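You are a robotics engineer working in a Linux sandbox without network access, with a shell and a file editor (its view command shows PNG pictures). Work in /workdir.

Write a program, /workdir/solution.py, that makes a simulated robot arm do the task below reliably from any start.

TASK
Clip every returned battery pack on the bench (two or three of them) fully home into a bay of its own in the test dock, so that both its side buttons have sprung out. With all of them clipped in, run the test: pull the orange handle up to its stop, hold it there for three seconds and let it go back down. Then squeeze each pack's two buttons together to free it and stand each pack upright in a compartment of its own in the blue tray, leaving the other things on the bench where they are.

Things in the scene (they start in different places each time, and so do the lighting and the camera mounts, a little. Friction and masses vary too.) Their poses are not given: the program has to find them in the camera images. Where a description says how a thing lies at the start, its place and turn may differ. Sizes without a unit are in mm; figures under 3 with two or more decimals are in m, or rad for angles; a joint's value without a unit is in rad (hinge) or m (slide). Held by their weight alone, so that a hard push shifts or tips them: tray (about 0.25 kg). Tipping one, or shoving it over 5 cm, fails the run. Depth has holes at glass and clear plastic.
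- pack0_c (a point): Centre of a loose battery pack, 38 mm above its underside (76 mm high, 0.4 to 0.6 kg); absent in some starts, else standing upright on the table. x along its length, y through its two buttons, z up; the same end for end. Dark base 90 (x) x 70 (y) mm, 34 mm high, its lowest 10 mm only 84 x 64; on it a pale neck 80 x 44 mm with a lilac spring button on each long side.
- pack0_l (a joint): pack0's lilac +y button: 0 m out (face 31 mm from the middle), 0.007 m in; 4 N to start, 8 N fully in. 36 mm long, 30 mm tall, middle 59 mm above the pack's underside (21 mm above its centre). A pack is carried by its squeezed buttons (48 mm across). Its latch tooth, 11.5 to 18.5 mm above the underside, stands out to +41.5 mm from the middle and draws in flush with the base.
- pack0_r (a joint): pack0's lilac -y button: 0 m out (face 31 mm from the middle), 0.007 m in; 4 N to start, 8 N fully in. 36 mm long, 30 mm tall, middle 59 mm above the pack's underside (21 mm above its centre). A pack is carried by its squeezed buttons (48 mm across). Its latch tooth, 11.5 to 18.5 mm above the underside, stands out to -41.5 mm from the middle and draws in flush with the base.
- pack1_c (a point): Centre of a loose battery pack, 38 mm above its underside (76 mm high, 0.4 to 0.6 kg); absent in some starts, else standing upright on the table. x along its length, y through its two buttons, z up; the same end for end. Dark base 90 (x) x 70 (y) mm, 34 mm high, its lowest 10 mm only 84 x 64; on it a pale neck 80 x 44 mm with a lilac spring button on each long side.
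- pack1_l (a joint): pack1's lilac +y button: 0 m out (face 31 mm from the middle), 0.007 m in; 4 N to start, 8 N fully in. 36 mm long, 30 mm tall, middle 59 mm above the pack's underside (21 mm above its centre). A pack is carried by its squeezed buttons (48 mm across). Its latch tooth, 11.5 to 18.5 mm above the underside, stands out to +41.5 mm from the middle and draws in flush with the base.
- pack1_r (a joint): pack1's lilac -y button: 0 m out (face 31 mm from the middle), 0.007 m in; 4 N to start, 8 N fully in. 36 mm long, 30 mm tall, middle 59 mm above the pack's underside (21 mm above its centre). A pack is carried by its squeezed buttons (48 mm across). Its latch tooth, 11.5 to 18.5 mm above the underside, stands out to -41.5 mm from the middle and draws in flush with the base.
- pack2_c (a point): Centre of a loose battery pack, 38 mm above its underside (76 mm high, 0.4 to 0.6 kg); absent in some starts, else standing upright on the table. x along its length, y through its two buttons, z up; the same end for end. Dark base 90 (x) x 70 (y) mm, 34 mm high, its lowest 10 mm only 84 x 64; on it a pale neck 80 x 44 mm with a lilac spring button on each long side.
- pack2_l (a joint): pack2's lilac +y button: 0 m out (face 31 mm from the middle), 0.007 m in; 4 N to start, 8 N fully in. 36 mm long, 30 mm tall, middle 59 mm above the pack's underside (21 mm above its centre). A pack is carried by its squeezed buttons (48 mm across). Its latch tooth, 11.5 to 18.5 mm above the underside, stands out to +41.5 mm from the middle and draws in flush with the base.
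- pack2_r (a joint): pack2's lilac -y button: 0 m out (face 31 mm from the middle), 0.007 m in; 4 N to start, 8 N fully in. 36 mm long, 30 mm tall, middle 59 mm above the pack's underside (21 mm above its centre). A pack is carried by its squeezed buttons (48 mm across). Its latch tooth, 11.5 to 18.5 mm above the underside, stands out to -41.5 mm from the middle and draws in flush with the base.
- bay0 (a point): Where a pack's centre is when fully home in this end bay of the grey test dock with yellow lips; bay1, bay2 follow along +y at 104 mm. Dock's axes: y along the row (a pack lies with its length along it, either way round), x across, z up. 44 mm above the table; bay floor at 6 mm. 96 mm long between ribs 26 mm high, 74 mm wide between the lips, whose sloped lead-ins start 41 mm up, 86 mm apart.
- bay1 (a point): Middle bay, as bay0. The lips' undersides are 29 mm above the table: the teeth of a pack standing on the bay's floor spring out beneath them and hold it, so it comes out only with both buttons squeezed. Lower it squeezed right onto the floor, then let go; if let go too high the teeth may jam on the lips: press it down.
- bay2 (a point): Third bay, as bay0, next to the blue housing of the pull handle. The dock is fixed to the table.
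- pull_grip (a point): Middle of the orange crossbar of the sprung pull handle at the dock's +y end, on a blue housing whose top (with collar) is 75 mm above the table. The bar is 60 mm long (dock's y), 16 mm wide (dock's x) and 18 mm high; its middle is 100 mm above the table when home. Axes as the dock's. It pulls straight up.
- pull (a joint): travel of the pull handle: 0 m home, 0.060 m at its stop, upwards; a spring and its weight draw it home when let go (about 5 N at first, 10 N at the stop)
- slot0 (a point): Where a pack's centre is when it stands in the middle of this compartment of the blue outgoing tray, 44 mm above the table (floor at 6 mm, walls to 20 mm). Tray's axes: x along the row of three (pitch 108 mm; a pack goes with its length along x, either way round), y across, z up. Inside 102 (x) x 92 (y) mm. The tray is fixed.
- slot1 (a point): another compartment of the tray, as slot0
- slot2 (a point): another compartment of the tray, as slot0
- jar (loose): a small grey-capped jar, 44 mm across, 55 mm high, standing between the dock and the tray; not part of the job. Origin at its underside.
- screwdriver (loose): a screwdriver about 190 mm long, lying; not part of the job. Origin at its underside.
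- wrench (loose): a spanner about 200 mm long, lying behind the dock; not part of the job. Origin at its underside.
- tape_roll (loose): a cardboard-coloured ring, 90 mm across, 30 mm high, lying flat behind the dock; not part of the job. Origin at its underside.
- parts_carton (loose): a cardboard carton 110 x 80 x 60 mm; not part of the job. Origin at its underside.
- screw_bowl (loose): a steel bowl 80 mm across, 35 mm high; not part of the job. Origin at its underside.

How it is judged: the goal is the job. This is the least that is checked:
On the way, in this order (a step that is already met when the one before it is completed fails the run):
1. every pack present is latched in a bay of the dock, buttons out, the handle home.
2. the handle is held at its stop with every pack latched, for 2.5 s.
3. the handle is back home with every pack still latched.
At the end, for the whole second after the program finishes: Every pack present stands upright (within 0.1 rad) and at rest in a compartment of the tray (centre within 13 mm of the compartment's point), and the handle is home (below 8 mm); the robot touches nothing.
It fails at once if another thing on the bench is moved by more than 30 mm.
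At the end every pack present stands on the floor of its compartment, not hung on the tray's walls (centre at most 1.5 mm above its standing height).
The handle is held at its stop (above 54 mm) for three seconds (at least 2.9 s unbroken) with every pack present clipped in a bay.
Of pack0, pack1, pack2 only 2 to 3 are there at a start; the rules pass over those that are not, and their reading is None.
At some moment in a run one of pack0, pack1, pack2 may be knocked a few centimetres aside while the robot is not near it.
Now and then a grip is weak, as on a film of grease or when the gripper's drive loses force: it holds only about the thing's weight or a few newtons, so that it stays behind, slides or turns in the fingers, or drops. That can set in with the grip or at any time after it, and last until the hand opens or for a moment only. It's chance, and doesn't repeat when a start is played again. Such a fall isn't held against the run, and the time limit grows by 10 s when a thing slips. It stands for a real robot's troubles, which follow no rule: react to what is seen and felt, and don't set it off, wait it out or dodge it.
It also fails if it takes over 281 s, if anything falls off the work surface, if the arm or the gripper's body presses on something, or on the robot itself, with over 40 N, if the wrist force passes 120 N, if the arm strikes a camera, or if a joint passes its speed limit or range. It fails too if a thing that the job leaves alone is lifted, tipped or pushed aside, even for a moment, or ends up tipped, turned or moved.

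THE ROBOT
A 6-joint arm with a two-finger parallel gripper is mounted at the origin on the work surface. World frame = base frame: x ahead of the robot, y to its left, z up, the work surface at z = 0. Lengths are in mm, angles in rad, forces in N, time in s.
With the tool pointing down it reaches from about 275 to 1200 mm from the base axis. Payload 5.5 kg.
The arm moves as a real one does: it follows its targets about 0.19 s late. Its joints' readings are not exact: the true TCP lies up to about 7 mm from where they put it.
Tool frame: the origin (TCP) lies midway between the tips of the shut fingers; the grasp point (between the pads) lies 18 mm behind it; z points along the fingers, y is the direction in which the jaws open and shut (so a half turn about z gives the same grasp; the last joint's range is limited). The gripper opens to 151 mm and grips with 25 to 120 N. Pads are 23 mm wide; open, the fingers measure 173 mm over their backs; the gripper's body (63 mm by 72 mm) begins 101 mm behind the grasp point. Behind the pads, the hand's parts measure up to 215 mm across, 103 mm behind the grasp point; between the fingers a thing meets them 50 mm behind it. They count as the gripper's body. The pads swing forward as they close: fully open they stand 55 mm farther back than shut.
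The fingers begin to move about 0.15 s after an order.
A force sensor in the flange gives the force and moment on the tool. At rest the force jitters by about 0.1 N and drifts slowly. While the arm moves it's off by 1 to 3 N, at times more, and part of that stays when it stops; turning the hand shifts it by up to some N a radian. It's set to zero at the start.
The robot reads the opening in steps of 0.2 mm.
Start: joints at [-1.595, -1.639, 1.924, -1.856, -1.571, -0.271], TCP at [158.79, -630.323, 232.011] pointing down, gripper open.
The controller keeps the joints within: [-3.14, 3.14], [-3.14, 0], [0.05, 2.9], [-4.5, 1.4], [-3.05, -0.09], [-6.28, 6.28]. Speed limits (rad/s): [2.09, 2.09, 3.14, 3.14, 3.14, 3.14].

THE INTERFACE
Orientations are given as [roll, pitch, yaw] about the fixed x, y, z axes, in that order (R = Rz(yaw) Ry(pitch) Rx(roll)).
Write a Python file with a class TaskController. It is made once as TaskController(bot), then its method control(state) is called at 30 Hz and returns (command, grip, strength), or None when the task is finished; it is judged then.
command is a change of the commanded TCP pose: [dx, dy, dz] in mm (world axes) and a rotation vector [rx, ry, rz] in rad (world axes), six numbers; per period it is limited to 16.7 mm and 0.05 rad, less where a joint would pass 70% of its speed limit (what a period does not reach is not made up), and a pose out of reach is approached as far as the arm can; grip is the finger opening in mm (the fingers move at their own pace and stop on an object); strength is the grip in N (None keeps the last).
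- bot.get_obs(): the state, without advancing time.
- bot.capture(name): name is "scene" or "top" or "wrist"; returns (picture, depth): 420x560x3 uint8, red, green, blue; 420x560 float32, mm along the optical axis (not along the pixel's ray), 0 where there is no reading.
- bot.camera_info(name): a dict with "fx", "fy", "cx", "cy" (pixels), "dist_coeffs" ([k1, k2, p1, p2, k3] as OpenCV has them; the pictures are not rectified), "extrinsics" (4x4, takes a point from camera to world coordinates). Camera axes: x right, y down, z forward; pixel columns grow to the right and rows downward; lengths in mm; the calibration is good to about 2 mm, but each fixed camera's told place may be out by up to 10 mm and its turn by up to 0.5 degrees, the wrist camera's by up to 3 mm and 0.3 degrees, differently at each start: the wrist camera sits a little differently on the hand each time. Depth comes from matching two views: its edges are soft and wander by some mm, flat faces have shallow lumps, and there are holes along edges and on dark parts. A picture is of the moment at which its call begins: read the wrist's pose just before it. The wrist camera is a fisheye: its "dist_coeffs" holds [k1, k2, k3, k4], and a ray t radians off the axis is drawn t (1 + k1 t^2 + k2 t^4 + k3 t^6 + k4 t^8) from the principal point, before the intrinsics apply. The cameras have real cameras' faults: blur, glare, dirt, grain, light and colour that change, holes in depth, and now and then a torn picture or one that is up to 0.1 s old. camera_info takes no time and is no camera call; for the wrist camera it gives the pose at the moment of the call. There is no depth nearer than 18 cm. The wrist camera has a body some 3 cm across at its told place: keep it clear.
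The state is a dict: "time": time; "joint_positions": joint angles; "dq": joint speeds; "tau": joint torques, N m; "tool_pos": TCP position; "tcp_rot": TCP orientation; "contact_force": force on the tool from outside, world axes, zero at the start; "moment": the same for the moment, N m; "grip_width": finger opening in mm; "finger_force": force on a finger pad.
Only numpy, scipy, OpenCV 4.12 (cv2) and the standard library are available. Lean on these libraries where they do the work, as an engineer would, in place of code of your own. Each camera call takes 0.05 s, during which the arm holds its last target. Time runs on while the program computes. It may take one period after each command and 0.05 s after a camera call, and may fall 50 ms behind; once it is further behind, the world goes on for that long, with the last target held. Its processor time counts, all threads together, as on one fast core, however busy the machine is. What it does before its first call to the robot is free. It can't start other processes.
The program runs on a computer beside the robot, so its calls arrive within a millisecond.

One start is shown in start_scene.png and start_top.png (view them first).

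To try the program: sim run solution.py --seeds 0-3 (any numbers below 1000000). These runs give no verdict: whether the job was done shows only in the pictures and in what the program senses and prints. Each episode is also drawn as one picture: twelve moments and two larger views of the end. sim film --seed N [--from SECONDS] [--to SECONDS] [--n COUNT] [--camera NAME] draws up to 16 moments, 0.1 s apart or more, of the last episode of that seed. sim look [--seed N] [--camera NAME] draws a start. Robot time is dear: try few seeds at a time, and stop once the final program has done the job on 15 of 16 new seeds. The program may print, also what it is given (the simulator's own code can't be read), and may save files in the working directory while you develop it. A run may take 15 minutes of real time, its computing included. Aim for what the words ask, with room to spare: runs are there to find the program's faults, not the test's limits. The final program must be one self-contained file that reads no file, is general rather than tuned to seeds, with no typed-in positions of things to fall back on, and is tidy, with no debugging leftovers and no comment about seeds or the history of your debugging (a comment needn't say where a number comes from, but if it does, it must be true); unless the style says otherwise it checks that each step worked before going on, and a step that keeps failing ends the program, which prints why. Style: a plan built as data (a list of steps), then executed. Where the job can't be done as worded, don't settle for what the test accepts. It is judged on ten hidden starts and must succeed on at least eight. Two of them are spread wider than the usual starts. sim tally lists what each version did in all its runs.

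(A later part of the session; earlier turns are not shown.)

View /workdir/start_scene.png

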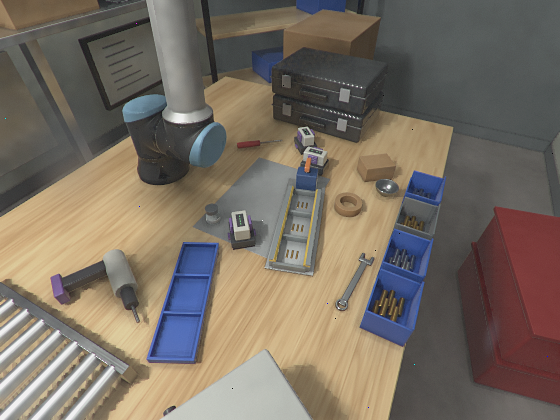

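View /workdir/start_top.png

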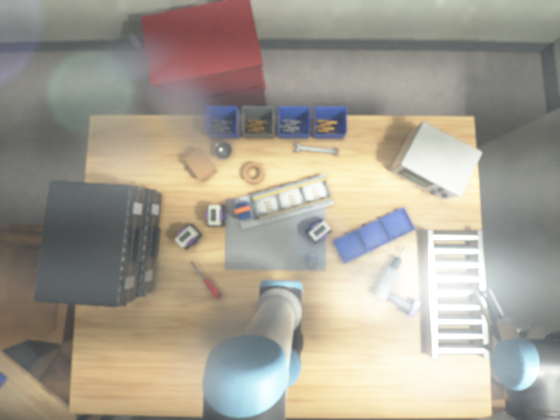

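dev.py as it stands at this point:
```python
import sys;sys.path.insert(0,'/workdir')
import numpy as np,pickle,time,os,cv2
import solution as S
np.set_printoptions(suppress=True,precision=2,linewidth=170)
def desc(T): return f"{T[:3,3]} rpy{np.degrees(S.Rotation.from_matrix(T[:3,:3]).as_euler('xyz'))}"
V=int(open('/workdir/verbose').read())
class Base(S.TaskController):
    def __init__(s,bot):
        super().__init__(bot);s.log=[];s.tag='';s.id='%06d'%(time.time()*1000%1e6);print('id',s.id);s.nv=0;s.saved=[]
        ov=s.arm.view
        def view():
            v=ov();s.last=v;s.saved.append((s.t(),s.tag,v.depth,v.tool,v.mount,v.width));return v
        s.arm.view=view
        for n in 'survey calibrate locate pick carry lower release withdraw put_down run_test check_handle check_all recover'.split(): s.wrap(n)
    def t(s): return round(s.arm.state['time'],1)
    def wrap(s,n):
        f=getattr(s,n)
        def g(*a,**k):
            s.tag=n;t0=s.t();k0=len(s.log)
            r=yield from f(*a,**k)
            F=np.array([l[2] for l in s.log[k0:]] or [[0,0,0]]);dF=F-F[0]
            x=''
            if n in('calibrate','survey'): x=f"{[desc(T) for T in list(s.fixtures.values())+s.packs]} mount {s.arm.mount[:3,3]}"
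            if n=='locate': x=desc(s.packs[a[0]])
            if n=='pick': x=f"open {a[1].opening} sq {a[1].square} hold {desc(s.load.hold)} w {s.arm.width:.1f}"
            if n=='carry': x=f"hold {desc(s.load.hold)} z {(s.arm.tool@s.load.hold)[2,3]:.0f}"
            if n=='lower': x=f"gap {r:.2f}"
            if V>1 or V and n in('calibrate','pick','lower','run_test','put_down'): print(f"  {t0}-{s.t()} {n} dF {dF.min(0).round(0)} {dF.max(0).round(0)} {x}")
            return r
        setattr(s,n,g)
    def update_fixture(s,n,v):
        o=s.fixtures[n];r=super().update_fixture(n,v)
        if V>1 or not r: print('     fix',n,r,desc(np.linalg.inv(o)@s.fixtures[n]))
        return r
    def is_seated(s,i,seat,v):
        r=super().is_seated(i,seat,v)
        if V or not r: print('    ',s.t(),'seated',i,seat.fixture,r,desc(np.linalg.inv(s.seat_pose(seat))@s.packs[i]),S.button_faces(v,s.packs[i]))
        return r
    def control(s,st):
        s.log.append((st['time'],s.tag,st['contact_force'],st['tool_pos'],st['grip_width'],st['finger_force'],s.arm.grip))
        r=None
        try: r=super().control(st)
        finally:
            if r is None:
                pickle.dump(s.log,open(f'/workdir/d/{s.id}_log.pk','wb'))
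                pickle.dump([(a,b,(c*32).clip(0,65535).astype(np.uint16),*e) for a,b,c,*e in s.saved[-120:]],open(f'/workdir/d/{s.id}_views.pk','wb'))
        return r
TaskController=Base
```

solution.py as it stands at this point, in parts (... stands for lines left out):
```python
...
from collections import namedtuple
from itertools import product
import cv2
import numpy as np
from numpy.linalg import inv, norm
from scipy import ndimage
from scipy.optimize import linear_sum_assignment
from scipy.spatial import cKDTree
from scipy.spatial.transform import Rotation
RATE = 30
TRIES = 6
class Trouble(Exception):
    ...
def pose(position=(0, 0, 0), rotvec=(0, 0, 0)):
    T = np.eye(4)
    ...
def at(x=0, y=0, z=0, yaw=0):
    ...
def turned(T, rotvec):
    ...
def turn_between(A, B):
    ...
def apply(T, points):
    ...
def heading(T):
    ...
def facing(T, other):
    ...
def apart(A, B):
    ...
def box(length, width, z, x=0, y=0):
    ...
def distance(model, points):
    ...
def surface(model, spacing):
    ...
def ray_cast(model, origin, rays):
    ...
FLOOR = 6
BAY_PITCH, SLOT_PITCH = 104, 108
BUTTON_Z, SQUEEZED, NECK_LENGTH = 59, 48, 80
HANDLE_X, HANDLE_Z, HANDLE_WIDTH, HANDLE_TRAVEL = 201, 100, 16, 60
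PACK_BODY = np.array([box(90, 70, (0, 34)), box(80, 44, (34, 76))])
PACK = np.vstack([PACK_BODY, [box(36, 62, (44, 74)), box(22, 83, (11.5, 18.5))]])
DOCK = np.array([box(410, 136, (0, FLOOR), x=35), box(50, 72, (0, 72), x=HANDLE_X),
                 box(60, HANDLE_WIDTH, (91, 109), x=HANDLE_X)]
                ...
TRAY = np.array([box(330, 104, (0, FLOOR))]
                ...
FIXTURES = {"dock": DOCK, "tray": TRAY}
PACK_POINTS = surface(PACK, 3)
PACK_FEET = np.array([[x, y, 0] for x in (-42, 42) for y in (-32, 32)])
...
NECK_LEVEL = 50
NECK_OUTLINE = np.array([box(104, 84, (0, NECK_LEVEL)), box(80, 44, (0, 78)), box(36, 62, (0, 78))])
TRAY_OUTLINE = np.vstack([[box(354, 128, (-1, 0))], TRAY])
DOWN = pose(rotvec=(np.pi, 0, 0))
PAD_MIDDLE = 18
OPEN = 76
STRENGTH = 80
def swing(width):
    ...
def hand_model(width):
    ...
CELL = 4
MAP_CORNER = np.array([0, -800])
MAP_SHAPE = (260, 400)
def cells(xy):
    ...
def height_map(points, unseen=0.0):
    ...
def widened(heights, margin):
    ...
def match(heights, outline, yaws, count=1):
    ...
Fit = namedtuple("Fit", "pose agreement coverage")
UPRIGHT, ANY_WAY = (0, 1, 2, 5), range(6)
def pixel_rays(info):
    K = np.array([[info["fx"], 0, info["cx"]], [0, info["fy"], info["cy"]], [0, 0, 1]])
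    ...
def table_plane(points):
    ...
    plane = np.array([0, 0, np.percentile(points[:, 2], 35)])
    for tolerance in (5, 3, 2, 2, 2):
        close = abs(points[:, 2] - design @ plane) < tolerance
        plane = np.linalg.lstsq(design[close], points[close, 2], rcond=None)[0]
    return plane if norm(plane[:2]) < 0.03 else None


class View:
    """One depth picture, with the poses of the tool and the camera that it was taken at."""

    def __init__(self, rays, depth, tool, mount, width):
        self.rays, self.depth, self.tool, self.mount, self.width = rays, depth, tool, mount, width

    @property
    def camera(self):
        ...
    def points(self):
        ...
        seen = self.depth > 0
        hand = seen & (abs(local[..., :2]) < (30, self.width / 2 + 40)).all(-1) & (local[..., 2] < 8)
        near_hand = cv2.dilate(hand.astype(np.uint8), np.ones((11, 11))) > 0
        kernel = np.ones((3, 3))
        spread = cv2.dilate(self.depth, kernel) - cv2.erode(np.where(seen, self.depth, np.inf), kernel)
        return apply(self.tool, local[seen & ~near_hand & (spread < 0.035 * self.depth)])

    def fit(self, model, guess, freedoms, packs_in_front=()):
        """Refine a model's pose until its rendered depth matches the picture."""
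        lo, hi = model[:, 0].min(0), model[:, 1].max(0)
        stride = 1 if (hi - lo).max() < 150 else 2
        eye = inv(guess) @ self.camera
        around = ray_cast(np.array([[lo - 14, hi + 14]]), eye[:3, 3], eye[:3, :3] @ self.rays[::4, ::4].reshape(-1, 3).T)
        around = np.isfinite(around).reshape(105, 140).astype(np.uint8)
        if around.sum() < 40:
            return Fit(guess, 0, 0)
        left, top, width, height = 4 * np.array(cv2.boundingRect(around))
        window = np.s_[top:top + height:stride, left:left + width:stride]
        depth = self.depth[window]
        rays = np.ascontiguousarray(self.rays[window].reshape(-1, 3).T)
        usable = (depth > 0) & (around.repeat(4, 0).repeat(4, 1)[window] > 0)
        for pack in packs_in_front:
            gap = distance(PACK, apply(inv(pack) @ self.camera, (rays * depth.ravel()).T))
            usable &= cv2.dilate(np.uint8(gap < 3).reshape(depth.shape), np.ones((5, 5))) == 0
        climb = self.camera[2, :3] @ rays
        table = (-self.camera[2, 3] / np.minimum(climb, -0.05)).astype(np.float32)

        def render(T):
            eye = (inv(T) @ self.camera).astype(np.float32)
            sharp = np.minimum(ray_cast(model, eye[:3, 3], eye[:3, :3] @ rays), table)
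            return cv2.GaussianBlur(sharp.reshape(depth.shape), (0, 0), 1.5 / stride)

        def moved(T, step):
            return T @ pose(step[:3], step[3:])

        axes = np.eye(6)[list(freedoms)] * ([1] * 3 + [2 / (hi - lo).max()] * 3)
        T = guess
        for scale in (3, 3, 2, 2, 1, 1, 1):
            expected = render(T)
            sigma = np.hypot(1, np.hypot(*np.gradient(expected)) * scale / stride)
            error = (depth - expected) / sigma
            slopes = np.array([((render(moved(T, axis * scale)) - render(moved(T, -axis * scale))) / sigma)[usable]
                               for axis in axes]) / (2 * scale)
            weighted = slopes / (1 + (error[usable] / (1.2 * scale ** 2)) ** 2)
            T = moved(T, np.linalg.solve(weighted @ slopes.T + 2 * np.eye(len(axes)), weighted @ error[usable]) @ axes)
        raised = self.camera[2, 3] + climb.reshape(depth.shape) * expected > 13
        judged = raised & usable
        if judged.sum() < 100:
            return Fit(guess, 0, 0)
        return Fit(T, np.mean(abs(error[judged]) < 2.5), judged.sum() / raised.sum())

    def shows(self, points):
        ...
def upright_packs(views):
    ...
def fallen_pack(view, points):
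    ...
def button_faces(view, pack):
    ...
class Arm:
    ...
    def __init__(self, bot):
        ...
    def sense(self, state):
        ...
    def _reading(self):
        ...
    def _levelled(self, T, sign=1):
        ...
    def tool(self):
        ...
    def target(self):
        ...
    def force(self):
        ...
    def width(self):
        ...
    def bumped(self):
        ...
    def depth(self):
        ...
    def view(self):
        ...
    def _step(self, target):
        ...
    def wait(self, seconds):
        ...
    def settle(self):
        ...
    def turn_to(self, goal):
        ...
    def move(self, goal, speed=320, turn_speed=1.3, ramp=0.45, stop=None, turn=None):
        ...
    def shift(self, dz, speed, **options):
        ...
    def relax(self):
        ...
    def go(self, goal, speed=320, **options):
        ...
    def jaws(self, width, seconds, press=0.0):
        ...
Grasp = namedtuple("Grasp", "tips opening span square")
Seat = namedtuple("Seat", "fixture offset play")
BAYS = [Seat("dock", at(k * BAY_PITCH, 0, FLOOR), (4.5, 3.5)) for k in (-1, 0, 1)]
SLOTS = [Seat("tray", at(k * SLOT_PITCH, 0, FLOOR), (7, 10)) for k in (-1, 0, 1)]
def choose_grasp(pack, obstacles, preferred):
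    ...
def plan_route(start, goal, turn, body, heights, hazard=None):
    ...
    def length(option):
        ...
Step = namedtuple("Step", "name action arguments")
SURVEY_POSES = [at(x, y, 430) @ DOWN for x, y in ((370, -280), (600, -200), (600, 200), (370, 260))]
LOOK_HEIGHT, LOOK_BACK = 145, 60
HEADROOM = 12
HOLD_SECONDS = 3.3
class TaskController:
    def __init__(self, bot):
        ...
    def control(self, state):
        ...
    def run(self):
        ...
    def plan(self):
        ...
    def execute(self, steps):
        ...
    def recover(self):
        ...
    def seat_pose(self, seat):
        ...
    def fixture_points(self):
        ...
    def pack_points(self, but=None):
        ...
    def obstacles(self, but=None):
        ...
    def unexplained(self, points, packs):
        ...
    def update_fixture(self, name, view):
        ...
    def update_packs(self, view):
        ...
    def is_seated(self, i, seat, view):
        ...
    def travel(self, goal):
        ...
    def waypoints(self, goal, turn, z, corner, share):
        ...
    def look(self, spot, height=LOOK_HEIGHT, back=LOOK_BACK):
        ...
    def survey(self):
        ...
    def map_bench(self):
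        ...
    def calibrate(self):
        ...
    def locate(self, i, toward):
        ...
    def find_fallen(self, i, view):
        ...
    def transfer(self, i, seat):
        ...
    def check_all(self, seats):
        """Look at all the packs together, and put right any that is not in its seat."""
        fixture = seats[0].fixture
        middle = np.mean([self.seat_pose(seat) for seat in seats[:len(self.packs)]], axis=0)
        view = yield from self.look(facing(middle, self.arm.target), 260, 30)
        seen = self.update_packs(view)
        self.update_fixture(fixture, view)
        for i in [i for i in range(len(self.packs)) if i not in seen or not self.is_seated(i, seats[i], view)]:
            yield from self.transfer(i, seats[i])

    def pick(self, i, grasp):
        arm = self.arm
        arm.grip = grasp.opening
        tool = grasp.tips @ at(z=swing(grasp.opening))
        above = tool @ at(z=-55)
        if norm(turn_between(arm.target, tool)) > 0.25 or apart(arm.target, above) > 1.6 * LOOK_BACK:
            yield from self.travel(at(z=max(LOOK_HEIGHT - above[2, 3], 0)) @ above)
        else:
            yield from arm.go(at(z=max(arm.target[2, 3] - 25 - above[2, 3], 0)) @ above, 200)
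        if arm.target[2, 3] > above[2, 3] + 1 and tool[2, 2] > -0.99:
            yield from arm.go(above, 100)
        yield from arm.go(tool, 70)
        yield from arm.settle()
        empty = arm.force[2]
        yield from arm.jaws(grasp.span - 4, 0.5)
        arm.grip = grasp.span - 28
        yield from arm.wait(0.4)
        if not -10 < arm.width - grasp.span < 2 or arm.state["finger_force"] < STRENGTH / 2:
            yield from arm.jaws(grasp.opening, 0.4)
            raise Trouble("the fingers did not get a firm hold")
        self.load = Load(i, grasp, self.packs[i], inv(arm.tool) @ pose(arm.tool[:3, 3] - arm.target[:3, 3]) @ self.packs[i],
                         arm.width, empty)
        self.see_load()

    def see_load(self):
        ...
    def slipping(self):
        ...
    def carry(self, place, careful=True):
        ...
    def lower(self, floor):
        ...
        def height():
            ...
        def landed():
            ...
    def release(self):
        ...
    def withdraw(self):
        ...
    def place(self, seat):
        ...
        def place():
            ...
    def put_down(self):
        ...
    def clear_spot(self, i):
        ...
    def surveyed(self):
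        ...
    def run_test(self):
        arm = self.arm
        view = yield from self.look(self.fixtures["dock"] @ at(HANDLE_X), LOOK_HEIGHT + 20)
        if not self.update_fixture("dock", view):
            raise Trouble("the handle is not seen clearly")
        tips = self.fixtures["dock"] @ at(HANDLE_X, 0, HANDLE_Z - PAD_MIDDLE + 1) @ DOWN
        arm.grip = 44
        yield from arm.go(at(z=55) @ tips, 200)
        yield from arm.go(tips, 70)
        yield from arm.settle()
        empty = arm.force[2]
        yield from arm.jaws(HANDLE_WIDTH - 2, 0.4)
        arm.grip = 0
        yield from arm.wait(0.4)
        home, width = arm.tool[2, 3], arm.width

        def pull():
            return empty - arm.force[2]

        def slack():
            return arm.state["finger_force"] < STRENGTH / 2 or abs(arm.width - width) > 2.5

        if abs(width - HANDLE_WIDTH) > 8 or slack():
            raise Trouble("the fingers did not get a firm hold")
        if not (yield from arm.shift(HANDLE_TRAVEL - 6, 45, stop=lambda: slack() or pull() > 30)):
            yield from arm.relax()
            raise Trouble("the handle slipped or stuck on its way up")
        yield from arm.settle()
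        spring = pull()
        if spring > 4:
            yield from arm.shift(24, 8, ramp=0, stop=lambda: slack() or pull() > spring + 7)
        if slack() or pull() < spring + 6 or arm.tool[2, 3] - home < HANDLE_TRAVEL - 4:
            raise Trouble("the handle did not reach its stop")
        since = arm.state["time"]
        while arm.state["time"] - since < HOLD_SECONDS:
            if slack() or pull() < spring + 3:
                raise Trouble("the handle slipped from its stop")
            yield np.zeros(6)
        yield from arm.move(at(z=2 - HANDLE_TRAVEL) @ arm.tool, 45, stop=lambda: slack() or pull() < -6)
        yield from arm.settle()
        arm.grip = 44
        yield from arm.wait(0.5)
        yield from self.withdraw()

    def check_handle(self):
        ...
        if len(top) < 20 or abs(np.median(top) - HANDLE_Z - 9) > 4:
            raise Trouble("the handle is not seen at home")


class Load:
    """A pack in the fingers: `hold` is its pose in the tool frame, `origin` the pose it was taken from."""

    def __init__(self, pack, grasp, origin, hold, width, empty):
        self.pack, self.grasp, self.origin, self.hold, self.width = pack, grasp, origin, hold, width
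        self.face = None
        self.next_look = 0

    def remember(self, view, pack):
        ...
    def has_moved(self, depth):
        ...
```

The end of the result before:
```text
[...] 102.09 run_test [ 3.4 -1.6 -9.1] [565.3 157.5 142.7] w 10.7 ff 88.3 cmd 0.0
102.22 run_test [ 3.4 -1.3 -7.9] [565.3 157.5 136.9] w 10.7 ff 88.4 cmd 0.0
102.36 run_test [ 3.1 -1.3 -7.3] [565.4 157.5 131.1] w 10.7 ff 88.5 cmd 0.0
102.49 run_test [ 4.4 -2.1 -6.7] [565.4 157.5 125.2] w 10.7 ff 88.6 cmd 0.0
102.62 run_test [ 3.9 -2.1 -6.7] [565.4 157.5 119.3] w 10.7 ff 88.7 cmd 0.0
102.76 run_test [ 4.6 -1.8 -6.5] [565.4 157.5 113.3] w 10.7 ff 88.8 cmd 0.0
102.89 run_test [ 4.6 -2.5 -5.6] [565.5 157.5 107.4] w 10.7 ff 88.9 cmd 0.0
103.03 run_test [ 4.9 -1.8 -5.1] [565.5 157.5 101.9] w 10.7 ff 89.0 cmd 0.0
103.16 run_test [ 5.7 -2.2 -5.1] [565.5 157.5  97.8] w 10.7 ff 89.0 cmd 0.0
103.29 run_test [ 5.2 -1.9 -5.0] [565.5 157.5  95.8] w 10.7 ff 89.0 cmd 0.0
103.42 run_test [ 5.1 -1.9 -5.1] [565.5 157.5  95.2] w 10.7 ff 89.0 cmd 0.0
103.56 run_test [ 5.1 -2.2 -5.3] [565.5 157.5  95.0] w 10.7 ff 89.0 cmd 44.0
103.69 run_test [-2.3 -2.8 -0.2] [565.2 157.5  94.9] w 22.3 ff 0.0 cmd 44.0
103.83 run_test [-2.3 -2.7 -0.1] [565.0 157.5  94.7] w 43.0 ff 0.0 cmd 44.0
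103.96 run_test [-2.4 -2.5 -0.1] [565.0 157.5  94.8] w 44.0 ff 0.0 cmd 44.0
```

```bash
cd /workdir; python3 - <<'E'
s=open('solution.py').read()
a=s.index("        for scale in (3, 3, 2, 2, 1, 1, 1):"); b=s.index("        raised = self.camera")
s=s[:a]+'''        for scale in (3, 1.7, 1):
            for _ in range(5):
                expected = render(T)
                sigma = np.hypot(1, np.hypot(*np.gradient(expected)) * scale / stride)
                error = (depth - expected) / sigma
                slopes = np.array([((render(moved(T, axis * scale)) - render(moved(T, -axis * scale))) / sigma)[usable]
                                   for axis in axes]) / (2 * scale)
                step = robust_solve(slopes, error[usable], 1.2 * scale ** 2)
                T = moved(T, step @ axes)
                if abs(step).max() < 0.2 * scale:
                    break
'''+s[b:]
s=s.replace('''class View:
''','''def robust_solve(slopes, error, tolerance):
    """The step that best explains the errors, heeding less those far beyond the tolerance."""
    step = np.zeros(len(slopes))
    for _ in range(3):
        weighted = slopes / (1 + ((error - step @ slopes) / tolerance) ** 2)
        step = np.linalg.solve(weighted @ slopes.T + 2 * np.eye(len(step)), weighted @ error)
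    return step


class View:
''')
open('solution.py','w').write(s)
E
cat > off.py <<'E'
import pickle,sys,time,glob,numpy as np,solution as S,cv2
np.set_printoptions(suppress=True,precision=2,linewidth=170)
def desc(T): return f"{T[:3,3]} rpy{np.degrees(S.Rotation.from_matrix(T[:3,:3]).as_euler('xyz'))}"
R=S.pixel_rays(dict(fx=366.8875,fy=366.625,cx=279.5,cy=209.5,dist_coeffs=[-.012,0,0,0]))
def load(i): return [(t,tag,S.View(R,d.astype(np.float32)/32,*e)) for t,tag,d,*e in pickle.load(open(f'd/{i}_views.pk','rb'))]
def pic(v):
    P=S.apply(v.camera,v.rays*v.depth[...,None]);h=cv2.applyColorMap(np.clip((P[...,2]+10)*1.7,0,255).astype(np.uint8),cv2.COLORMAP_TURBO);h[v.depth==0]=0;return h
E
cat > o1.py <<'E'
from off import *
Vs=load(397841);D=S.at(651.93,-25.48,-.3,np.radians(115.26))
for t,tag,v in Vs:
    v.mount=Vs[-1][2].mount
    if t>115:break
    t0=time.time();p=S.upright_packs([v]);t1=time.time()
    f=v.fit(S.DOCK,D,S.UPRIGHT,p);print(t,tag,(S.inv(D)@v.tool)[:3,3].round(),desc(S.inv(D)@f.pose),'%.2f %.2f'%f[1:],'%.2f %.2f'%(t1-t0,time.time()-t1))
    for T in p:print('      ',desc(S.inv(D)@T),'%.2f %.2f'%v.fit(S.PACK,T,S.ANY_WAY)[1:])
E
python3 o1.py
```

```text
2.3 survey [-110.  364.  425.] [ 1.66  1.73 -0.72] rpy[0.   0.   0.08] 0.98 0.91 0.22 0.02
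       [-47.82 145.46  -0.2 ] rpy[ -0.41  -0.26 -83.56] 0.98 0.91
4.0 survey [-136.  122.  429.] [1.54 1.14 0.03] rpy[0.   0.   0.07] 0.97 0.96 0.33 0.03
       [-47.85 145.73  -0.  ] rpy[ -0.01   0.03 -84.26] 0.99 0.90
6.2 survey [226. -49. 430.] [ 2.77  1.85 -0.02] rpy[0.   0.   0.17] 0.97 0.95 0.31 0.03
       [307.95  11.97   0.15] rpy[   0.22    0.32 -102.02] 0.99 0.90
       [-47.09 147.64  -0.17] rpy[ -1.28   0.16 -82.57] 0.99 0.92
7.8 survey [378. 133. 431.] [ 3.94  1.89 -0.59] rpy[0.   0.   0.23] 0.97 0.94 0.24 0.02
       [309.61  12.17  -0.37] rpy[   0.37   -0.05 -101.91] 0.99 0.92
       [450.8   48.29   0.34] rpy[   0.99    0.13 -108.47] 0.98 0.91
       [-47.13 148.04  -0.82] rpy[ -2.31   1.14 -84.8 ] 0.99 0.92
16.1 calibrate [ 23.   1. 145.] [-0.01 -0.02  0.1 ] rpy[0.  0.  0.1] 0.99 0.55 0.24 0.05
       [-48.18 145.41   0.01] rpy[  0.1    0.43 -83.63] 0.96 0.89
19.6 calibrate [-17.   1. 145.] [ 0.02  0.03 -0.  ] rpy[ 0.    0.   -0.01] 0.98 0.72 0.24 0.04
       [-48.96 144.82   0.26] rpy[ -0.96   0.08 -83.45] 0.96 0.67
25.5 locate [-53. 208. 146.] [ 0.51  0.56 -0.39] rpy[ 0.    0.   -0.03] 0.98 0.95 0.22 0.02
       [-48.59 144.91   0.06] rpy[  0.13   0.03 -83.22] 0.98 0.85
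29.6 pick [-50. 144.  41.] [-0.65 -0.13 -0.09] rpy[ 0.    0.   -0.05] 0.98 0.91 0.11 0.03
34.5 carry [-103.    1.   93.] [-0.24  0.06 -0.  ] rpy[0.   0.   0.34] 0.81 0.78 0.18 0.09
37.3 lower [-105.   -0.   47.] [-0.16  0.28 -0.04] rpy[0.   0.   0.64] 0.88 0.75 0.10 0.12
40.5 locate [-165.   -1.  145.] [ 1.09  0.43 -0.06] rpy[0.   0.   0.24] 0.97 0.68 0.28 0.03
       [-104.87   -0.57    6.31] rpy[-0.71  0.1   0.33] 0.98 0.86
43.3 locate [297. -46. 146.] [ 3.83 -0.76 -0.26] rpy[0.   0.   0.33] 0.96 0.87 0.29 0.04
       [365.82   2.93   0.13] rpy[   0.32    0.1  -100.86] 0.97 0.86
       [449.88  46.38   0.08] rpy[   0.15    0.14 -106.62] 0.98 0.90
47.5 pick [365.   2.  41.] [ 4.84 -2.35 -0.54] rpy[0.   0.   0.41] 0.93 0.65 0.19 0.04
       [449.76  46.03   0.15] rpy[   0.54   -0.4  -106.91] 0.95 0.70
55.8 carry [  2.   1. 126.] [ 0.61 -0.4  -0.08] rpy[0.   0.   0.28] 0.69 0.67 0.18 0.08
59.6 lower [ 0. -0. 47.] [ 0.31 -0.63 -0.06] rpy[0.  0.  0.2] 0.87 0.58 0.11 0.11
62.9 locate [-60.  -0. 145.] [ 0.76 -0.11 -0.04] rpy[0.   0.   0.13] 0.93 0.62 0.28 0.10
       [ 0.12 -0.29  6.18] rpy[-0.52  0.07  0.21] 0.97 0.87
65.8 locate [433. -11. 146.] [ 4.69  0.42 -0.32] rpy[ 0.    0.   -0.25] 0.96 0.49 0.12 0.02
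       [450.44  46.63   0.31] rpy[  -0.09   -0.36 -106.3 ] 0.98 0.87
69.8 pick [451.  46.  42.] [ 4.08 -3.8  -0.35] rpy[0.   0.   0.75] 1.00 0.19 0.08 0.03
77.4 carry [107.   1. 110.] [ 1.66 -0.45 -0.09] rpy[0.   0.   0.12] 0.70 0.53 0.19 0.08
80.7 lower [105.  -0.  47.] [ 0.7  -0.73 -0.12] rpy[0.   0.   0.26] 0.80 0.37 0.10 0.08
84.0 locate [ 45.  -1. 145.] [ 2.24 -0.68 -0.13] rpy[0.   0.   0.23] 0.91 0.51 0.27 0.13
       [105.14  -0.83   6.09] rpy[-1.12 -0.05  0.39] 0.97 0.87
86.4 check_all [-28.  -1. 260.] [-0.1   0.15  0.03] rpy[0.   0.   0.21] 0.94 0.53 0.45 0.05
       [105.58   0.46   6.1 ] rpy[-0.58  0.09 -0.01] 0.99 0.87
       [1.49 1.   6.04] rpy[ 0.21 -0.4  -0.47] 0.97 0.88
89.1 locate [-162.   11.  145.] [ 8.5   0.25 -0.01] rpy[0.   0.   0.06] 0.91 0.64 0.29 0.09
       [-104.23   -0.21    6.28] rpy[-0.45  0.05  0.42] 0.97 0.86
91.8 run_test [144.   0. 166.] [ 0.13 -0.61 -0.16] rpy[0.  0.  0.2] 0.91 0.41 0.30 0.04
       [105.72   1.19   5.98] rpy[-0.49  0.12 -0.19] 0.96 0.77
106.4 check_handle [143.  -0. 165.] [ 0.83 -0.62 -0.2 ] rpy[0.   0.   0.19] 0.93 0.42 0.28 0.04
       [105.61   0.81   6.02] rpy[-0.38  0.15 -0.29] 0.97 0.77
108.8 locate [-164.   -1.  145.] [ 3.82  0.04 -0.03] rpy[ 0.    0.   -0.01] 0.95 0.68 0.25 0.03
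       [-104.22   -0.38    6.26] rpy[-0.7   0.13 -0.14] 0.98 0.86
112.8 pick [-105.   -0.   47.] [17.15  0.2  -0.02] rpy[0.   0.   0.43] 0.75 0.69 0.10 0.18
```

```bash
cd /workdir; python3 - <<'E'
s=open('solution.py').read()
a=s.index("        for pack in packs_in_front:"); b=s.index("        def render(T):")
s=s[:a]+'''        climb = self.camera[2, :3] @ rays

        def cast(model, T):
            eye = (inv(T) @ self.camera).astype(np.float32)
            return ray_cast(model, eye[:3, 3], eye[:3, :3] @ rays)

        rest = np.min([-self.camera[2, 3] / np.minimum(climb, -0.05)] + [cast(PACK, T) for T in packs], axis=0)
        rest = rest.astype(np.float32)

'''+s[b:]
s=s.replace('''            eye = (inv(T) @ self.camera).astype(np.float32)
            sharp = np.minimum(ray_cast(model, eye[:3, 3], eye[:3, :3] @ rays), table)
            return cv2.GaussianBlur(sharp.reshape(depth.shape), (0, 0), 1.5 / stride)
''','''            return cv2.GaussianBlur(np.minimum(cast(model, T), rest).reshape(depth.shape), (0, 0), 1.5 / stride)
''')
s=s.replace("packs_in_front=()):","packs=()):").replace("until its rendered depth matches the picture.","until its depth, rendered with the table and these packs, matches the picture.")
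s=s.replace("        judged = raised & usable","        raised &= (cast(model, T) < rest).reshape(depth.shape)\n        judged = raised & usable")
open('solution.py','w').write(s)
E
cat > o1.py <<'E'
from off import *
Vs=load(397841);D=S.at(651.93,-25.48,-.3,np.radians(115.26))
B=[D@S.at(x,0,6.2) for x in(-104.5,0,105)]
for t,tag,v in Vs:
    v.mount=Vs[-1][2].mount
    if t>110:break
    p=B[:int(t>36)+int(t>58)+int(t>79)]
    if tag=='carry': p=p+[v.fit(S.PACK_BODY,v.tool@S.at(z=41)@S.DOWN,(0,1,2,4)).pose]
    t1=time.time()
    f=v.fit(S.DOCK,D,S.UPRIGHT,p);print(t,tag,(S.inv(D)@v.tool)[:3,3].round(),desc(S.inv(D)@f.pose),'%.2f %.2f'%f[1:],'%.2f'%(time.time()-t1))
cv2.imwrite('a.png',np.hstack([pic(v) for t,tag,v in Vs if t in(34.5,55.8,77.4,86.4)]))
E
python3 o1.py
```

View /workdir/a.png

```text
2.3 survey [-110.  364.  425.] [ 1.68  1.73 -0.72] rpy[0.   0.   0.08] 0.98 0.93 0.01
4.0 survey [-136.  122.  429.] [1.54 1.14 0.03] rpy[0.   0.   0.07] 0.97 0.97 0.03
6.2 survey [226. -49. 430.] [ 2.77  1.85 -0.02] rpy[0.   0.   0.17] 0.97 0.96 0.02
7.8 survey [378. 133. 431.] [ 3.94  1.89 -0.59] rpy[0.   0.   0.23] 0.97 0.94 0.01
16.1 calibrate [ 23.   1. 145.] [-0.01 -0.02  0.1 ] rpy[0.  0.  0.1] 0.99 0.56 0.04
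19.6 calibrate [-17.   1. 145.] [ 0.02  0.03 -0.  ] rpy[ 0.    0.   -0.01] 0.98 0.72 0.03
25.5 locate [-53. 208. 146.] [ 0.51  0.56 -0.39] rpy[ 0.    0.   -0.03] 0.98 0.95 0.02
29.6 pick [-50. 144.  41.] [-0.65 -0.13 -0.09] rpy[ 0.    0.   -0.05] 0.98 0.91 0.03
34.5 carry [-103.    1.   93.] [-0.26 -0.06 -0.05] rpy[0.   0.   0.17] 0.96 0.81 0.06
37.3 lower [-105.   -0.   47.] [ 0.    0.14 -0.08] rpy[0.  0.  0.3] 0.94 0.78 0.07
40.5 locate [-165.   -1.  145.] [ 0.64  0.34 -0.05] rpy[0.   0.   0.05] 0.97 0.85 0.03
43.3 locate [297. -46. 146.] [ 3.84 -0.76 -0.26] rpy[0.   0.   0.33] 0.96 0.87 0.03
47.5 pick [365.   2.  41.] [ 4.84 -2.35 -0.54] rpy[0.   0.   0.41] 0.93 0.65 0.04
55.8 carry [  2.   1. 126.] [ 0.64 -0.04 -0.11] rpy[ 0.    0.   -0.08] 0.95 0.70 0.04
59.6 lower [ 0. -0. 47.] [ 0.43 -0.31 -0.09] rpy[0.   0.   0.03] 0.93 0.63 0.05
62.9 locate [-60.  -0. 145.] [ 0.37 -0.09 -0.12] rpy[0.   0.   0.06] 0.97 0.76 0.04
65.8 locate [433. -11. 146.] [ 4.74 -0.5  -0.31] rpy[0.   0.   0.05] 0.97 0.49 0.02
69.8 pick [451.  46.  42.] [ 4.08 -3.8  -0.35] rpy[0.   0.   0.75] 1.00 0.19 0.03
77.4 carry [107.   1. 110.] [ 1.58  0.1  -0.14] rpy[ 0.    0.   -0.07] 0.91 0.54 0.06
80.7 lower [105.  -0.  47.] [ 0.95 -0.22 -0.15] rpy[0.   0.   0.09] 0.86 0.39 0.06
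84.0 locate [ 45.  -1. 145.] [ 1.29 -0.58 -0.19] rpy[0.   0.   0.16] 0.94 0.63 0.05
86.4 check_all [-28.  -1. 260.] [ 0.49  0.29 -0.01] rpy[0.   0.   0.19] 0.95 0.79 0.02
89.1 locate [-162.   11.  145.] [ 0.39  0.15 -0.19] rpy[0. 0. 0.] 0.97 0.82 0.02
91.8 run_test [144.   0. 166.] [ 1.57 -1.28 -0.23] rpy[0.   0.   0.38] 0.91 0.53 0.03
106.4 check_handle [143.  -0. 165.] [ 1.54 -0.08 -0.22] rpy[0.   0.   0.03] 0.93 0.53 0.03
108.8 locate [-164.   -1.  145.] [ 0.26  0.52 -0.25] rpy[0.   0.   0.23] 0.97 0.84 0.03
```

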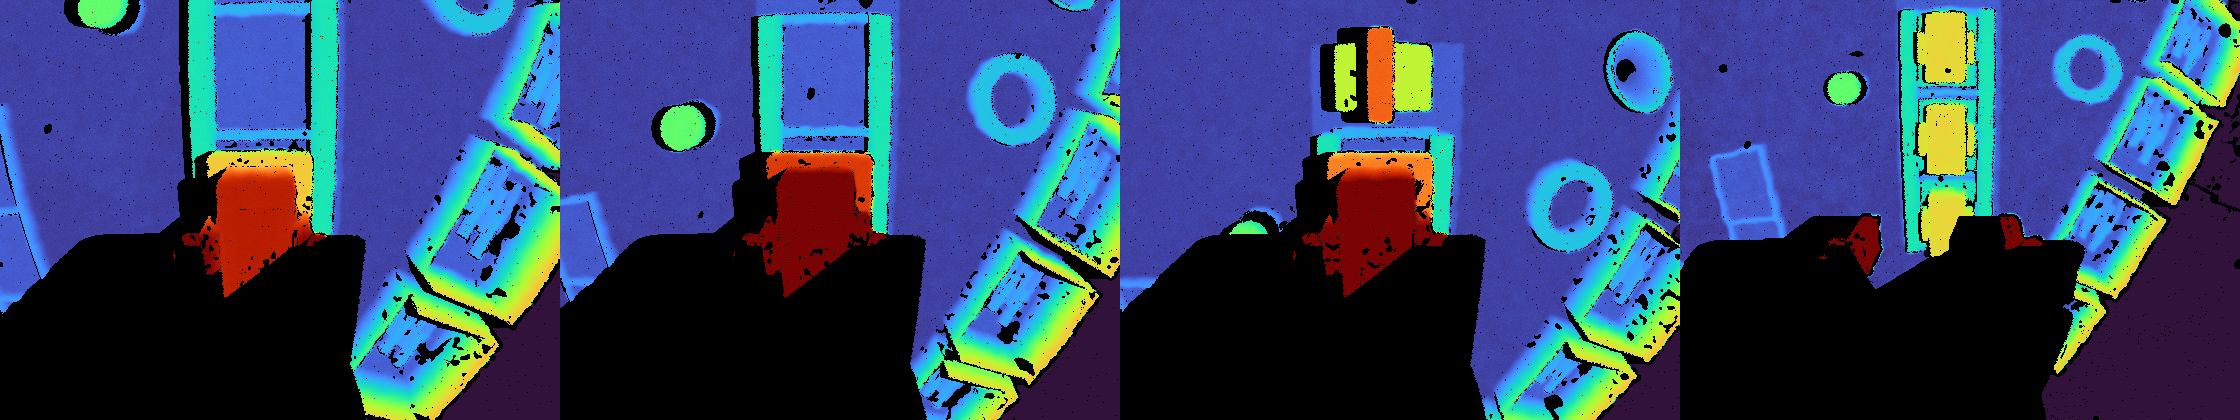

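```bash
cd /workdir; python3 - <<'E'
s=open('solution.py').read()
def rep(a,b):
    global s
    assert s.count(a)==1,a
    s=s.replace(a,b)
rep("view = yield from self.look(facing(middle, self.arm.target), 260, 30)","view = yield from self.look(middle @ at(yaw=-np.pi / 2), 190)")
rep("yield from arm.jaws(grasp.span - 4, 0.5)","yield from arm.jaws(grasp.span - 8, 0.6, press=-0.8)")
rep('''        arm.grip = grasp.span - 28
        yield from arm.wait(0.4)''','''        arm.grip = grasp.span - 28
        yield from arm.wait(0.3)''')
rep("HANDLE_TRAVEL - 6, 45, stop","HANDLE_TRAVEL - 3, 45, stop")
rep("yield from arm.shift(24, 8, ramp=0, stop=lambda: slack() or pull() > spring + 7)","yield from arm.shift(20, 3.5, ramp=0, stop=lambda: slack() or pull() > spring + 7)")
rep('''        empty = arm.force[2]
        yield from arm.jaws(grasp''','''        yield from arm.jaws(grasp''')
rep('''        self.load = Load(i, grasp, self.packs[i], inv(arm.tool) @ pose(arm.tool[:3, 3] - arm.target[:3, 3]) @ self.packs[i],
                         arm.width, empty)''','''        self.load = Load(i, grasp, self.packs[i], inv(arm.target) @ self.packs[i], arm.width)''')
rep("hold, width, empty):","hold, width):")
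open('solution.py','w').write(s)
E
echo 1 > verbose; sim run dev.py --seeds 0-2,4
```

```text
seed 0: ran (128.73 s, 12.43 s of it while the program computed)
  peaks (forces smoothed over 0.04 s; joint_speed as a share of its limit): {'wrist_N': 27.63, 'joint_speed': 0.43}
  printed:
    id 654865
      7.8-19.8 calibrate dF [ -2. -10.  -2.] [15.  6.  2.] ['[615.38  19.45  -0.39] rpy[ 0.    0.   71.44]', '[ 480.18 -274.71   -0.66] rpy[  0.     0.   -11.01]', '[ 423.37 -113.96   -0.22] rpy[ 0.28  0.91 74.82]', '[471.14  73.56  -0.87] rpy[-0.4   0.96 79.84]'] mount [  92.7    12.95 -223.32]
      22.7-26.7 pick dF [-9. -1. -1.] [ 4.  5. 22.] open 76 sq True hold [-0.68  0.18 41.58] rpy[-180.     -0.46    0.  ] w 41.8
    27.7 s, clip pack 0 into its bay: the pack slipped
      28.1-28.6 lower dF [-3.  0. -0.] [ 0.  2. 16.] gap -0.12
      27.7-29.7 put_down dF [-4. -1. -1.] [ 1.  2. 18.] 
      31.8-35.8 pick dF [-8. -2. -1.] [ 2.  4. 19.] open 76 sq True hold [-0.37 -0.   41.59] rpy[-180.     -0.33    0.  ] w 41.8
      41.1-43.5 lower dF [-3. -1. -1.] [ 1.  2. 19.] gap 0.27
         47.2 seated 0 dock True [-0.2  -0.22  0.06] rpy[-0.46  0.04 -0.14] [30.72 29.89]
      49.2-53.3 pick dF [-9. -0. -1.] [ 2.  2. 20.] open 76 sq True hold [-0.53  0.1  41.54] rpy[-180.     -0.29    0.  ] w 41.8
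      58.7-61.1 lower dF [-3. -1. -0.] [ 1.  1. 23.] gap 0.09
         64.4 seated 1 dock True [-0.28 -0.56  0.05] rpy[-0.5  -0.09  0.61] [30.71 29.76]
         67.8 seated 0 dock True [-0.5  -0.54  0.24] rpy[-0.41  0.22  0.36] [30.8  30.66]
         67.8 seated 1 dock True [-1.58  1.53  0.13] rpy[-0.44  0.3  -0.1 ] [31.25 31.41]
      67.8-84.4 run_test dF [-10. -14. -24.] [12.  1. 16.] 
      89.3-93.4 pick dF [-4. -1. -1.] [ 2.  1. 15.] open 76 sq True hold [ 0.21 -0.2  41.63] rpy[-180.     -0.36    0.  ] w 41.8
      99.5-102.0 lower dF [-3. -1. -0.] [ 0.  4. 22.] gap 0.02
         105.3 seated 0 tray True [ 0.25 -0.66 -0.23] rpy[   0.43   -0.09 -179.79] [29.95 30.65]
      107.7-111.8 pick dF [-8. -2. -2.] [ 6.  1. 17.] open 76 sq True hold [ 0.14  0.15 41.65] rpy[180.    -0.33   0.  ] w 41.8
      118.1-120.6 lower dF [-4. -1. -0.] [ 1.  5. 27.] gap -0.30
         123.9 seated 1 tray True [ 0.12 -0.37 -0.27] rpy[   0.56   -0.08 -179.98] [29.84 31.04]
         127.1 seated 0 tray True [ 1.07 -0.88 -0.04] rpy[   0.28    0.11 -179.79] [30.43 30.63]
         127.1 seated 1 tray True [ 0.43 -0.15 -0.16] rpy[  0.14  -0.03 179.84] [29.6  30.73]
    The job is done.
seed 1: ran (126.09 s, 11.91 s of it while the program computed)
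  peaks (forces smoothed over 0.04 s; joint_speed as a share of its limit): {'wrist_N': 31.17, 'joint_speed': 0.47}
  printed:
    id 654819
      7.8-19.6 calibrate dF [-13.  -9.  -3.] [1. 2. 2.] ['[581.2  -60.45  -0.27] rpy[  0.     0.   112.06]', '[ 407.13 -364.65   -1.31] rpy[  0.     0.   144.34]', '[ 400.02 -184.51   -0.27] rpy[-0.31  1.14 42.14]', '[408.84 308.1    0.18] rpy[ -0.07  -0.58 146.12]'] mount [  92.61   15.78 -223.32]
      25.8-29.9 pick dF [-4. -3. -1.] [ 2.  4. 14.] open 70 sq True hold [-0.42  0.11 41.04] rpy[180.    -0.45   0.  ] w 42.0
      35.6-38.0 lower dF [-3. -1. -1.] [ 1.  3. 18.] gap 0.30
         41.3 seated 0 dock True [-0.06 -1.57  0.35] rpy[-0.95 -0.08 -0.02] [31.23 30.19]
      44.2-49.0 pick dF [-7. -4. -1.] [ 2.  4. 20.] open 76 sq True hold [-0.85  0.25 41.6 ] rpy[180.    -0.53   0.  ] w 42.0
      57.2-59.7 lower dF [-3. -1. -0.] [ 1.  3. 21.] gap 0.09
         62.9 seated 1 dock True [-0.45  0.25  0.27] rpy[-0.45 -0.08 -0.33] [30.85 29.95]
         66.2 seated 0 dock True [-1.2  -0.95  0.63] rpy[-0.21  0.27  0.52] [30.71 31.42]
         66.2 seated 1 dock True [-1.62  0.66  0.44] rpy[0.03 0.31 0.1 ] [31.15 30.4 ]
      66.2-82.6 run_test dF [-18.  -1. -27.] [ 7.  5. 16.] 
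      86.7-90.7 pick dF [-3. -1. -1.] [ 3.  5. 17.] open 76 sq True hold [-0.73 -0.02 41.36] rpy[180.    -0.38  -0.  ] w 42.0
      96.7-99.1 lower dF [-4. -0. -0.] [ 1.  3. 19.] gap 0.81
         102.4 seated 0 tray True [ 0.27 -0.58  0.24] rpy[-0.72 -0.18  0.03] [30.67 30.14]
      105.2-109.2 pick dF [-4. -1. -0.] [ 3.  5. 17.] open 76 sq True hold [-0.77  0.04 41.29] rpy[180.    -0.37   0.  ] w 42.0
      115.6-118.0 lower dF [-4. -1. -0.] [ 0.  4. 22.] gap 0.68
         121.3 seated 1 tray True [0.41 0.22 0.25] rpy[-0.51  0.03 -0.24] [31.11 29.78]
         124.4 seated 0 tray True [0.42 0.03 0.31] rpy[-0.22 -0.07  0.38] [30.91 29.76]
         124.4 seated 1 tray True [ 0.33 -0.08  0.25] rpy[-0.17  0.3  -0.35] [30.69 30.06]
    The job is done.
seed 2: ran (161.56 s, 14.78 s of it while the program computed)
  peaks (forces smoothed over 0.04 s; joint_speed as a share of its limit): {'wrist_N': 28.89, 'joint_speed': 0.56}
  printed:
    id 654822
      7.8-20.5 calibrate dF [-3. -5. -2.] [2. 4. 3.] ['[ 629.05 -127.55   -0.47] rpy[ 0.    0.   70.09]', '[ 419.23 -346.56   -1.26] rpy[  0.     0.   147.39]', '[516.77   6.82  -0.16] rpy[ -1.02   0.06 144.23]', '[477.94 208.11   0.14] rpy[ 0.23  0.63 16.35]', '[548.27 331.98   0.25] rpy[ 0.62  0.65 25.95]'] mount [  93.41   12.95 -223.35]
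      23.7-27.8 pick dF [-5. -1. -1.] [ 2.  4. 15.] open 76 sq True hold [-1.32 -0.08 41.13] rpy[180.    -0.25  -0.  ] w 42.0
      33.7-36.1 lower dF [-2. -1. -1.] [ 1.  3. 19.] gap 0.61
         39.8 seated 0 dock True [-1.02 -0.8   0.58] rpy[-0.39  0.1  -0.02] [31.01 30.09]
      42.7-46.7 pick dF [-6. -4. -2.] [ 1.  1. 18.] open 76 sq True hold [-0.09  0.09 40.73] rpy[180.    -0.54   0.  ] w 42.0
      53.5-55.9 lower dF [-3. -1. -0.] [ 0.  3. 20.] gap 0.41
         59.5 seated 1 dock True [-0.38 -0.33  0.49] rpy[-0.62  0.08 -0.89] [31.3  29.88]
      62.4-66.5 pick dF [-5. -5. -1.] [ 1.  1. 17.] open 76 sq True hold [-0.45 -0.03 40.73] rpy[180.    -0.38  -0.  ] w 42.0
      73.6-76.0 lower dF [-3. -1. -0.] [ 1.  2. 21.] gap 0.45
         79.3 seated 2 dock True [-0.03 -1.5   0.35] rpy[-1.12  0.04 -0.24] [30.9  30.15]
         82.5 seated 0 dock True [-0.09  1.48  0.41] rpy[-0.78  0.22  0.19] [31.02 30.77]
         82.5 seated 1 dock True [-1.96 -0.78  0.48] rpy[-0.88 -0.15 -0.4 ] [31.6 31.5]
         82.5 seated 2 dock True [-0.89 -0.82  0.42] rpy[-0.65 -0.05 -0.84] [30.89 30.7 ]
      82.5-99.3 run_test dF [-11.  -1. -26.] [11.  2. 17.] 
      103.8-107.8 pick dF [-3. -2. -2.] [ 6.  2. 13.] open 76 sq True hold [-0.07 -0.16 41.11] rpy[180.   -0.4  -0. ] w 42.0
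      112.8-115.2 lower dF [-3. -0. -1.] [ 0.  4. 19.] gap 0.53
         118.5 seated 0 tray True [0.1  0.46 0.36] rpy[-0.34 -0.09 -0.2 ] [30.98 30.33]
      120.8-124.8 pick dF [-3. -1. -1.] [ 1.  1. 15.] open 76 sq True hold [-0.32 -0.04 40.98] rpy[180.    -0.27  -0.  ] w 42.0
      130.8-133.2 lower dF [-4. -1. -0.] [ 1.  4. 22.] gap 0.87
         136.5 seated 1 tray True [-0.11 -0.75  0.47] rpy[-0.69 -0.05  0.59] [31.46 30.18]
      139.0-143.0 pick dF [-3. -1. -2.] [ 3.  2. 14.] open 76 sq True hold [-0.34 -0.11 41.02] rpy[-180.     -0.32    0.  ] w 42.0
      150.8-153.3 lower dF [-4. -0.  0.] [ 0.  4. 21.] gap 0.36
         156.6 seated 2 tray True [ 0.03 -0.75  0.12] rpy[-0.76  0.02  0.88] [31.22 30.04]
         159.8 seated 0 tray True [-0.05 -0.23  0.11] rpy[-0.43  0.2  -0.36] [30.55 30.07]
         159.8 seated 1 tray True [ 0.56 -1.44  0.21] rpy[-0.91 -0.04  0.42] [31.27 30.52]
         159.8 seated 2 tray True [ 1.25 -0.98  0.1 ] rpy[-0.56 -0.21  0.17] [31.09 31.31]
    The job is done.
seed 4: ran (170.17 s, 14.62 s of it while the program computed)
  peaks (forces smoothed over 0.04 s; joint_speed as a share of its limit): {'wrist_N': 32.0, 'joint_speed': 0.42}
  printed:
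    id 655516
      7.8-20.2 calibrate dF [-7. -1. -2.] [3. 6. 2.] ['[ 570.96 -139.92   -0.28] rpy[ 0.    0.   87.97]', '[ 437.77 -365.17   -0.28] rpy[  0.     0.   128.51]', '[423.13  23.57  -0.2 ] rpy[ 0.94 -0.47 70.95]', '[540.27 198.58  -0.19] rpy[  0.44  -0.43 120.35]', '[474.91 328.18  -0.85] rpy[ -0.33   0.09 171.07]'] mount [  91.01   13.55 -223.33]
      23.1-27.1 pick dF [-5. -2. -1.] [ 2.  2. 16.] open 76 sq True hold [-0.57 -0.   41.29] rpy[180.   -0.4  -0. ] w 42.2
    28.1 s, clip pack 0 into its bay: the pack slipped
      28.5-29.9 lower dF [-6. -0. -0.] [ 0.  3. 28.] gap -0.17
      28.1-31.1 put_down dF [  0.  -4. -12.] [10.  0. 21.] 
      33.2-37.2 pick dF [-5. -2. -1.] [ 3.  2. 16.] open 76 sq True hold [-0.07  0.02 41.29] rpy[-180.     -0.33    0.  ] w 42.2
      43.4-45.8 lower dF [-2. -1. -1.] [ 1.  3. 20.] gap 0.22
         49.5 seated 0 dock True [-1.15 -0.71  0.16] rpy[-0.74  0.01  0.82] [30.5  29.98]
      52.6-56.7 pick dF [-5. -1. -1.] [ 3.  2. 16.] open 76 sq True hold [-0.8  -0.09 41.53] rpy[180.    -0.22   0.  ] w 42.2
      64.0-66.5 lower dF [-2. -0. -0.] [ 1.  3. 18.] gap 0.33
         69.8 seated 1 dock True [-0.58 -0.52  0.15] rpy[-0.48  0.    0.59] [30.56 29.97]
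      72.7-76.7 pick dF [-6. -1. -1.] [ 2.  4. 16.] open 76 sq True hold [-1.01  0.07 41.65] rpy[180.     0.06  -0.  ] w 42.2
      84.7-87.1 lower dF [-3. -1. -1.] [ 1.  2. 19.] gap 0.31
         90.8 seated 2 dock True [-0.83 -1.23  0.21] rpy[-1.05  0.07  0.06] [30.82 29.83]
         94.0 seated 0 dock True [-1.92 -1.02  0.28] rpy[-0.51  0.28  1.22] [31.15 30.37]
         94.0 seated 1 dock True [-1.58 -0.77  0.25] rpy[-0.92 -0.11  0.76] [31.22 31.06]
         94.0 seated 2 dock True [-1.32 -1.01  0.22] rpy[-0.88  0.04 -0.03] [31.02 30.79]
      94.0-110.5 run_test dF [ -1.  -1. -27.] [20.  7. 12.] 
      115.0-119.0 pick dF [-3. -2. -0.] [ 4.  3. 15.] open 76 sq True hold [-0.91 -0.05 41.48] rpy[-180.     -0.59    0.  ] w 42.2
      123.7-126.2 lower dF [-3. -0. -1.] [ 1.  3. 19.] gap 0.33
         129.4 seated 0 tray True [ 0.33 -0.51  0.05] rpy[-0.66 -0.14  0.26] [30.62 30.03]
      131.6-135.6 pick dF [-4. -2. -1.] [ 4.  4. 16.] open 76 sq True hold [-0.32 -0.01 41.42] rpy[-180.     -0.45    0.  ] w 42.2
      140.7-143.1 lower dF [-4. -1. -0.] [ 0.  3. 21.] gap 0.57
         146.4 seated 1 tray True [-0.63 -0.34  0.08] rpy[-0.57 -0.01  0.51] [30.96 29.69]
      149.2-153.2 pick dF [-3. -1. -1.] [ 3.  3. 16.] open 76 sq True hold [ 0.23 -0.26 41.46] rpy[-180.     -0.05    0.  ] w 42.2
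      159.5-162.0 lower dF [-3. -1. -0.] [ 1.  4. 23.] gap 0.38
         165.3 seated 2 tray True [ 0.1  -0.74 -0.09] rpy[-0.68 -0.11 -0.29] [30.83 29.77]
         168.5 seated 0 tray True [-0.63 -0.75 -0.12] rpy[-0.6   0.39  0.69] [30.86 30.48]
         168.5 seated 1 tray True [-0.08 -0.3  -0.04] rpy[-0.09  0.11 -0.15] [30.02 31.02]
         168.5 seated 2 tray True [-0.21 -1.02 -0.12] rpy[-0.53  0.12  0.32] [30.55 31.42]
    The job is done.
seed 0 drawn, picture: /workdir/pics/film_17_0.png
seed 1 drawn, picture: /workdir/pics/film_17_1.png
seed 2 drawn, picture: /workdir/pics/film_17_2.png
seed 4 drawn, picture: /workdir/pics/film_17_4.png
4 run
```

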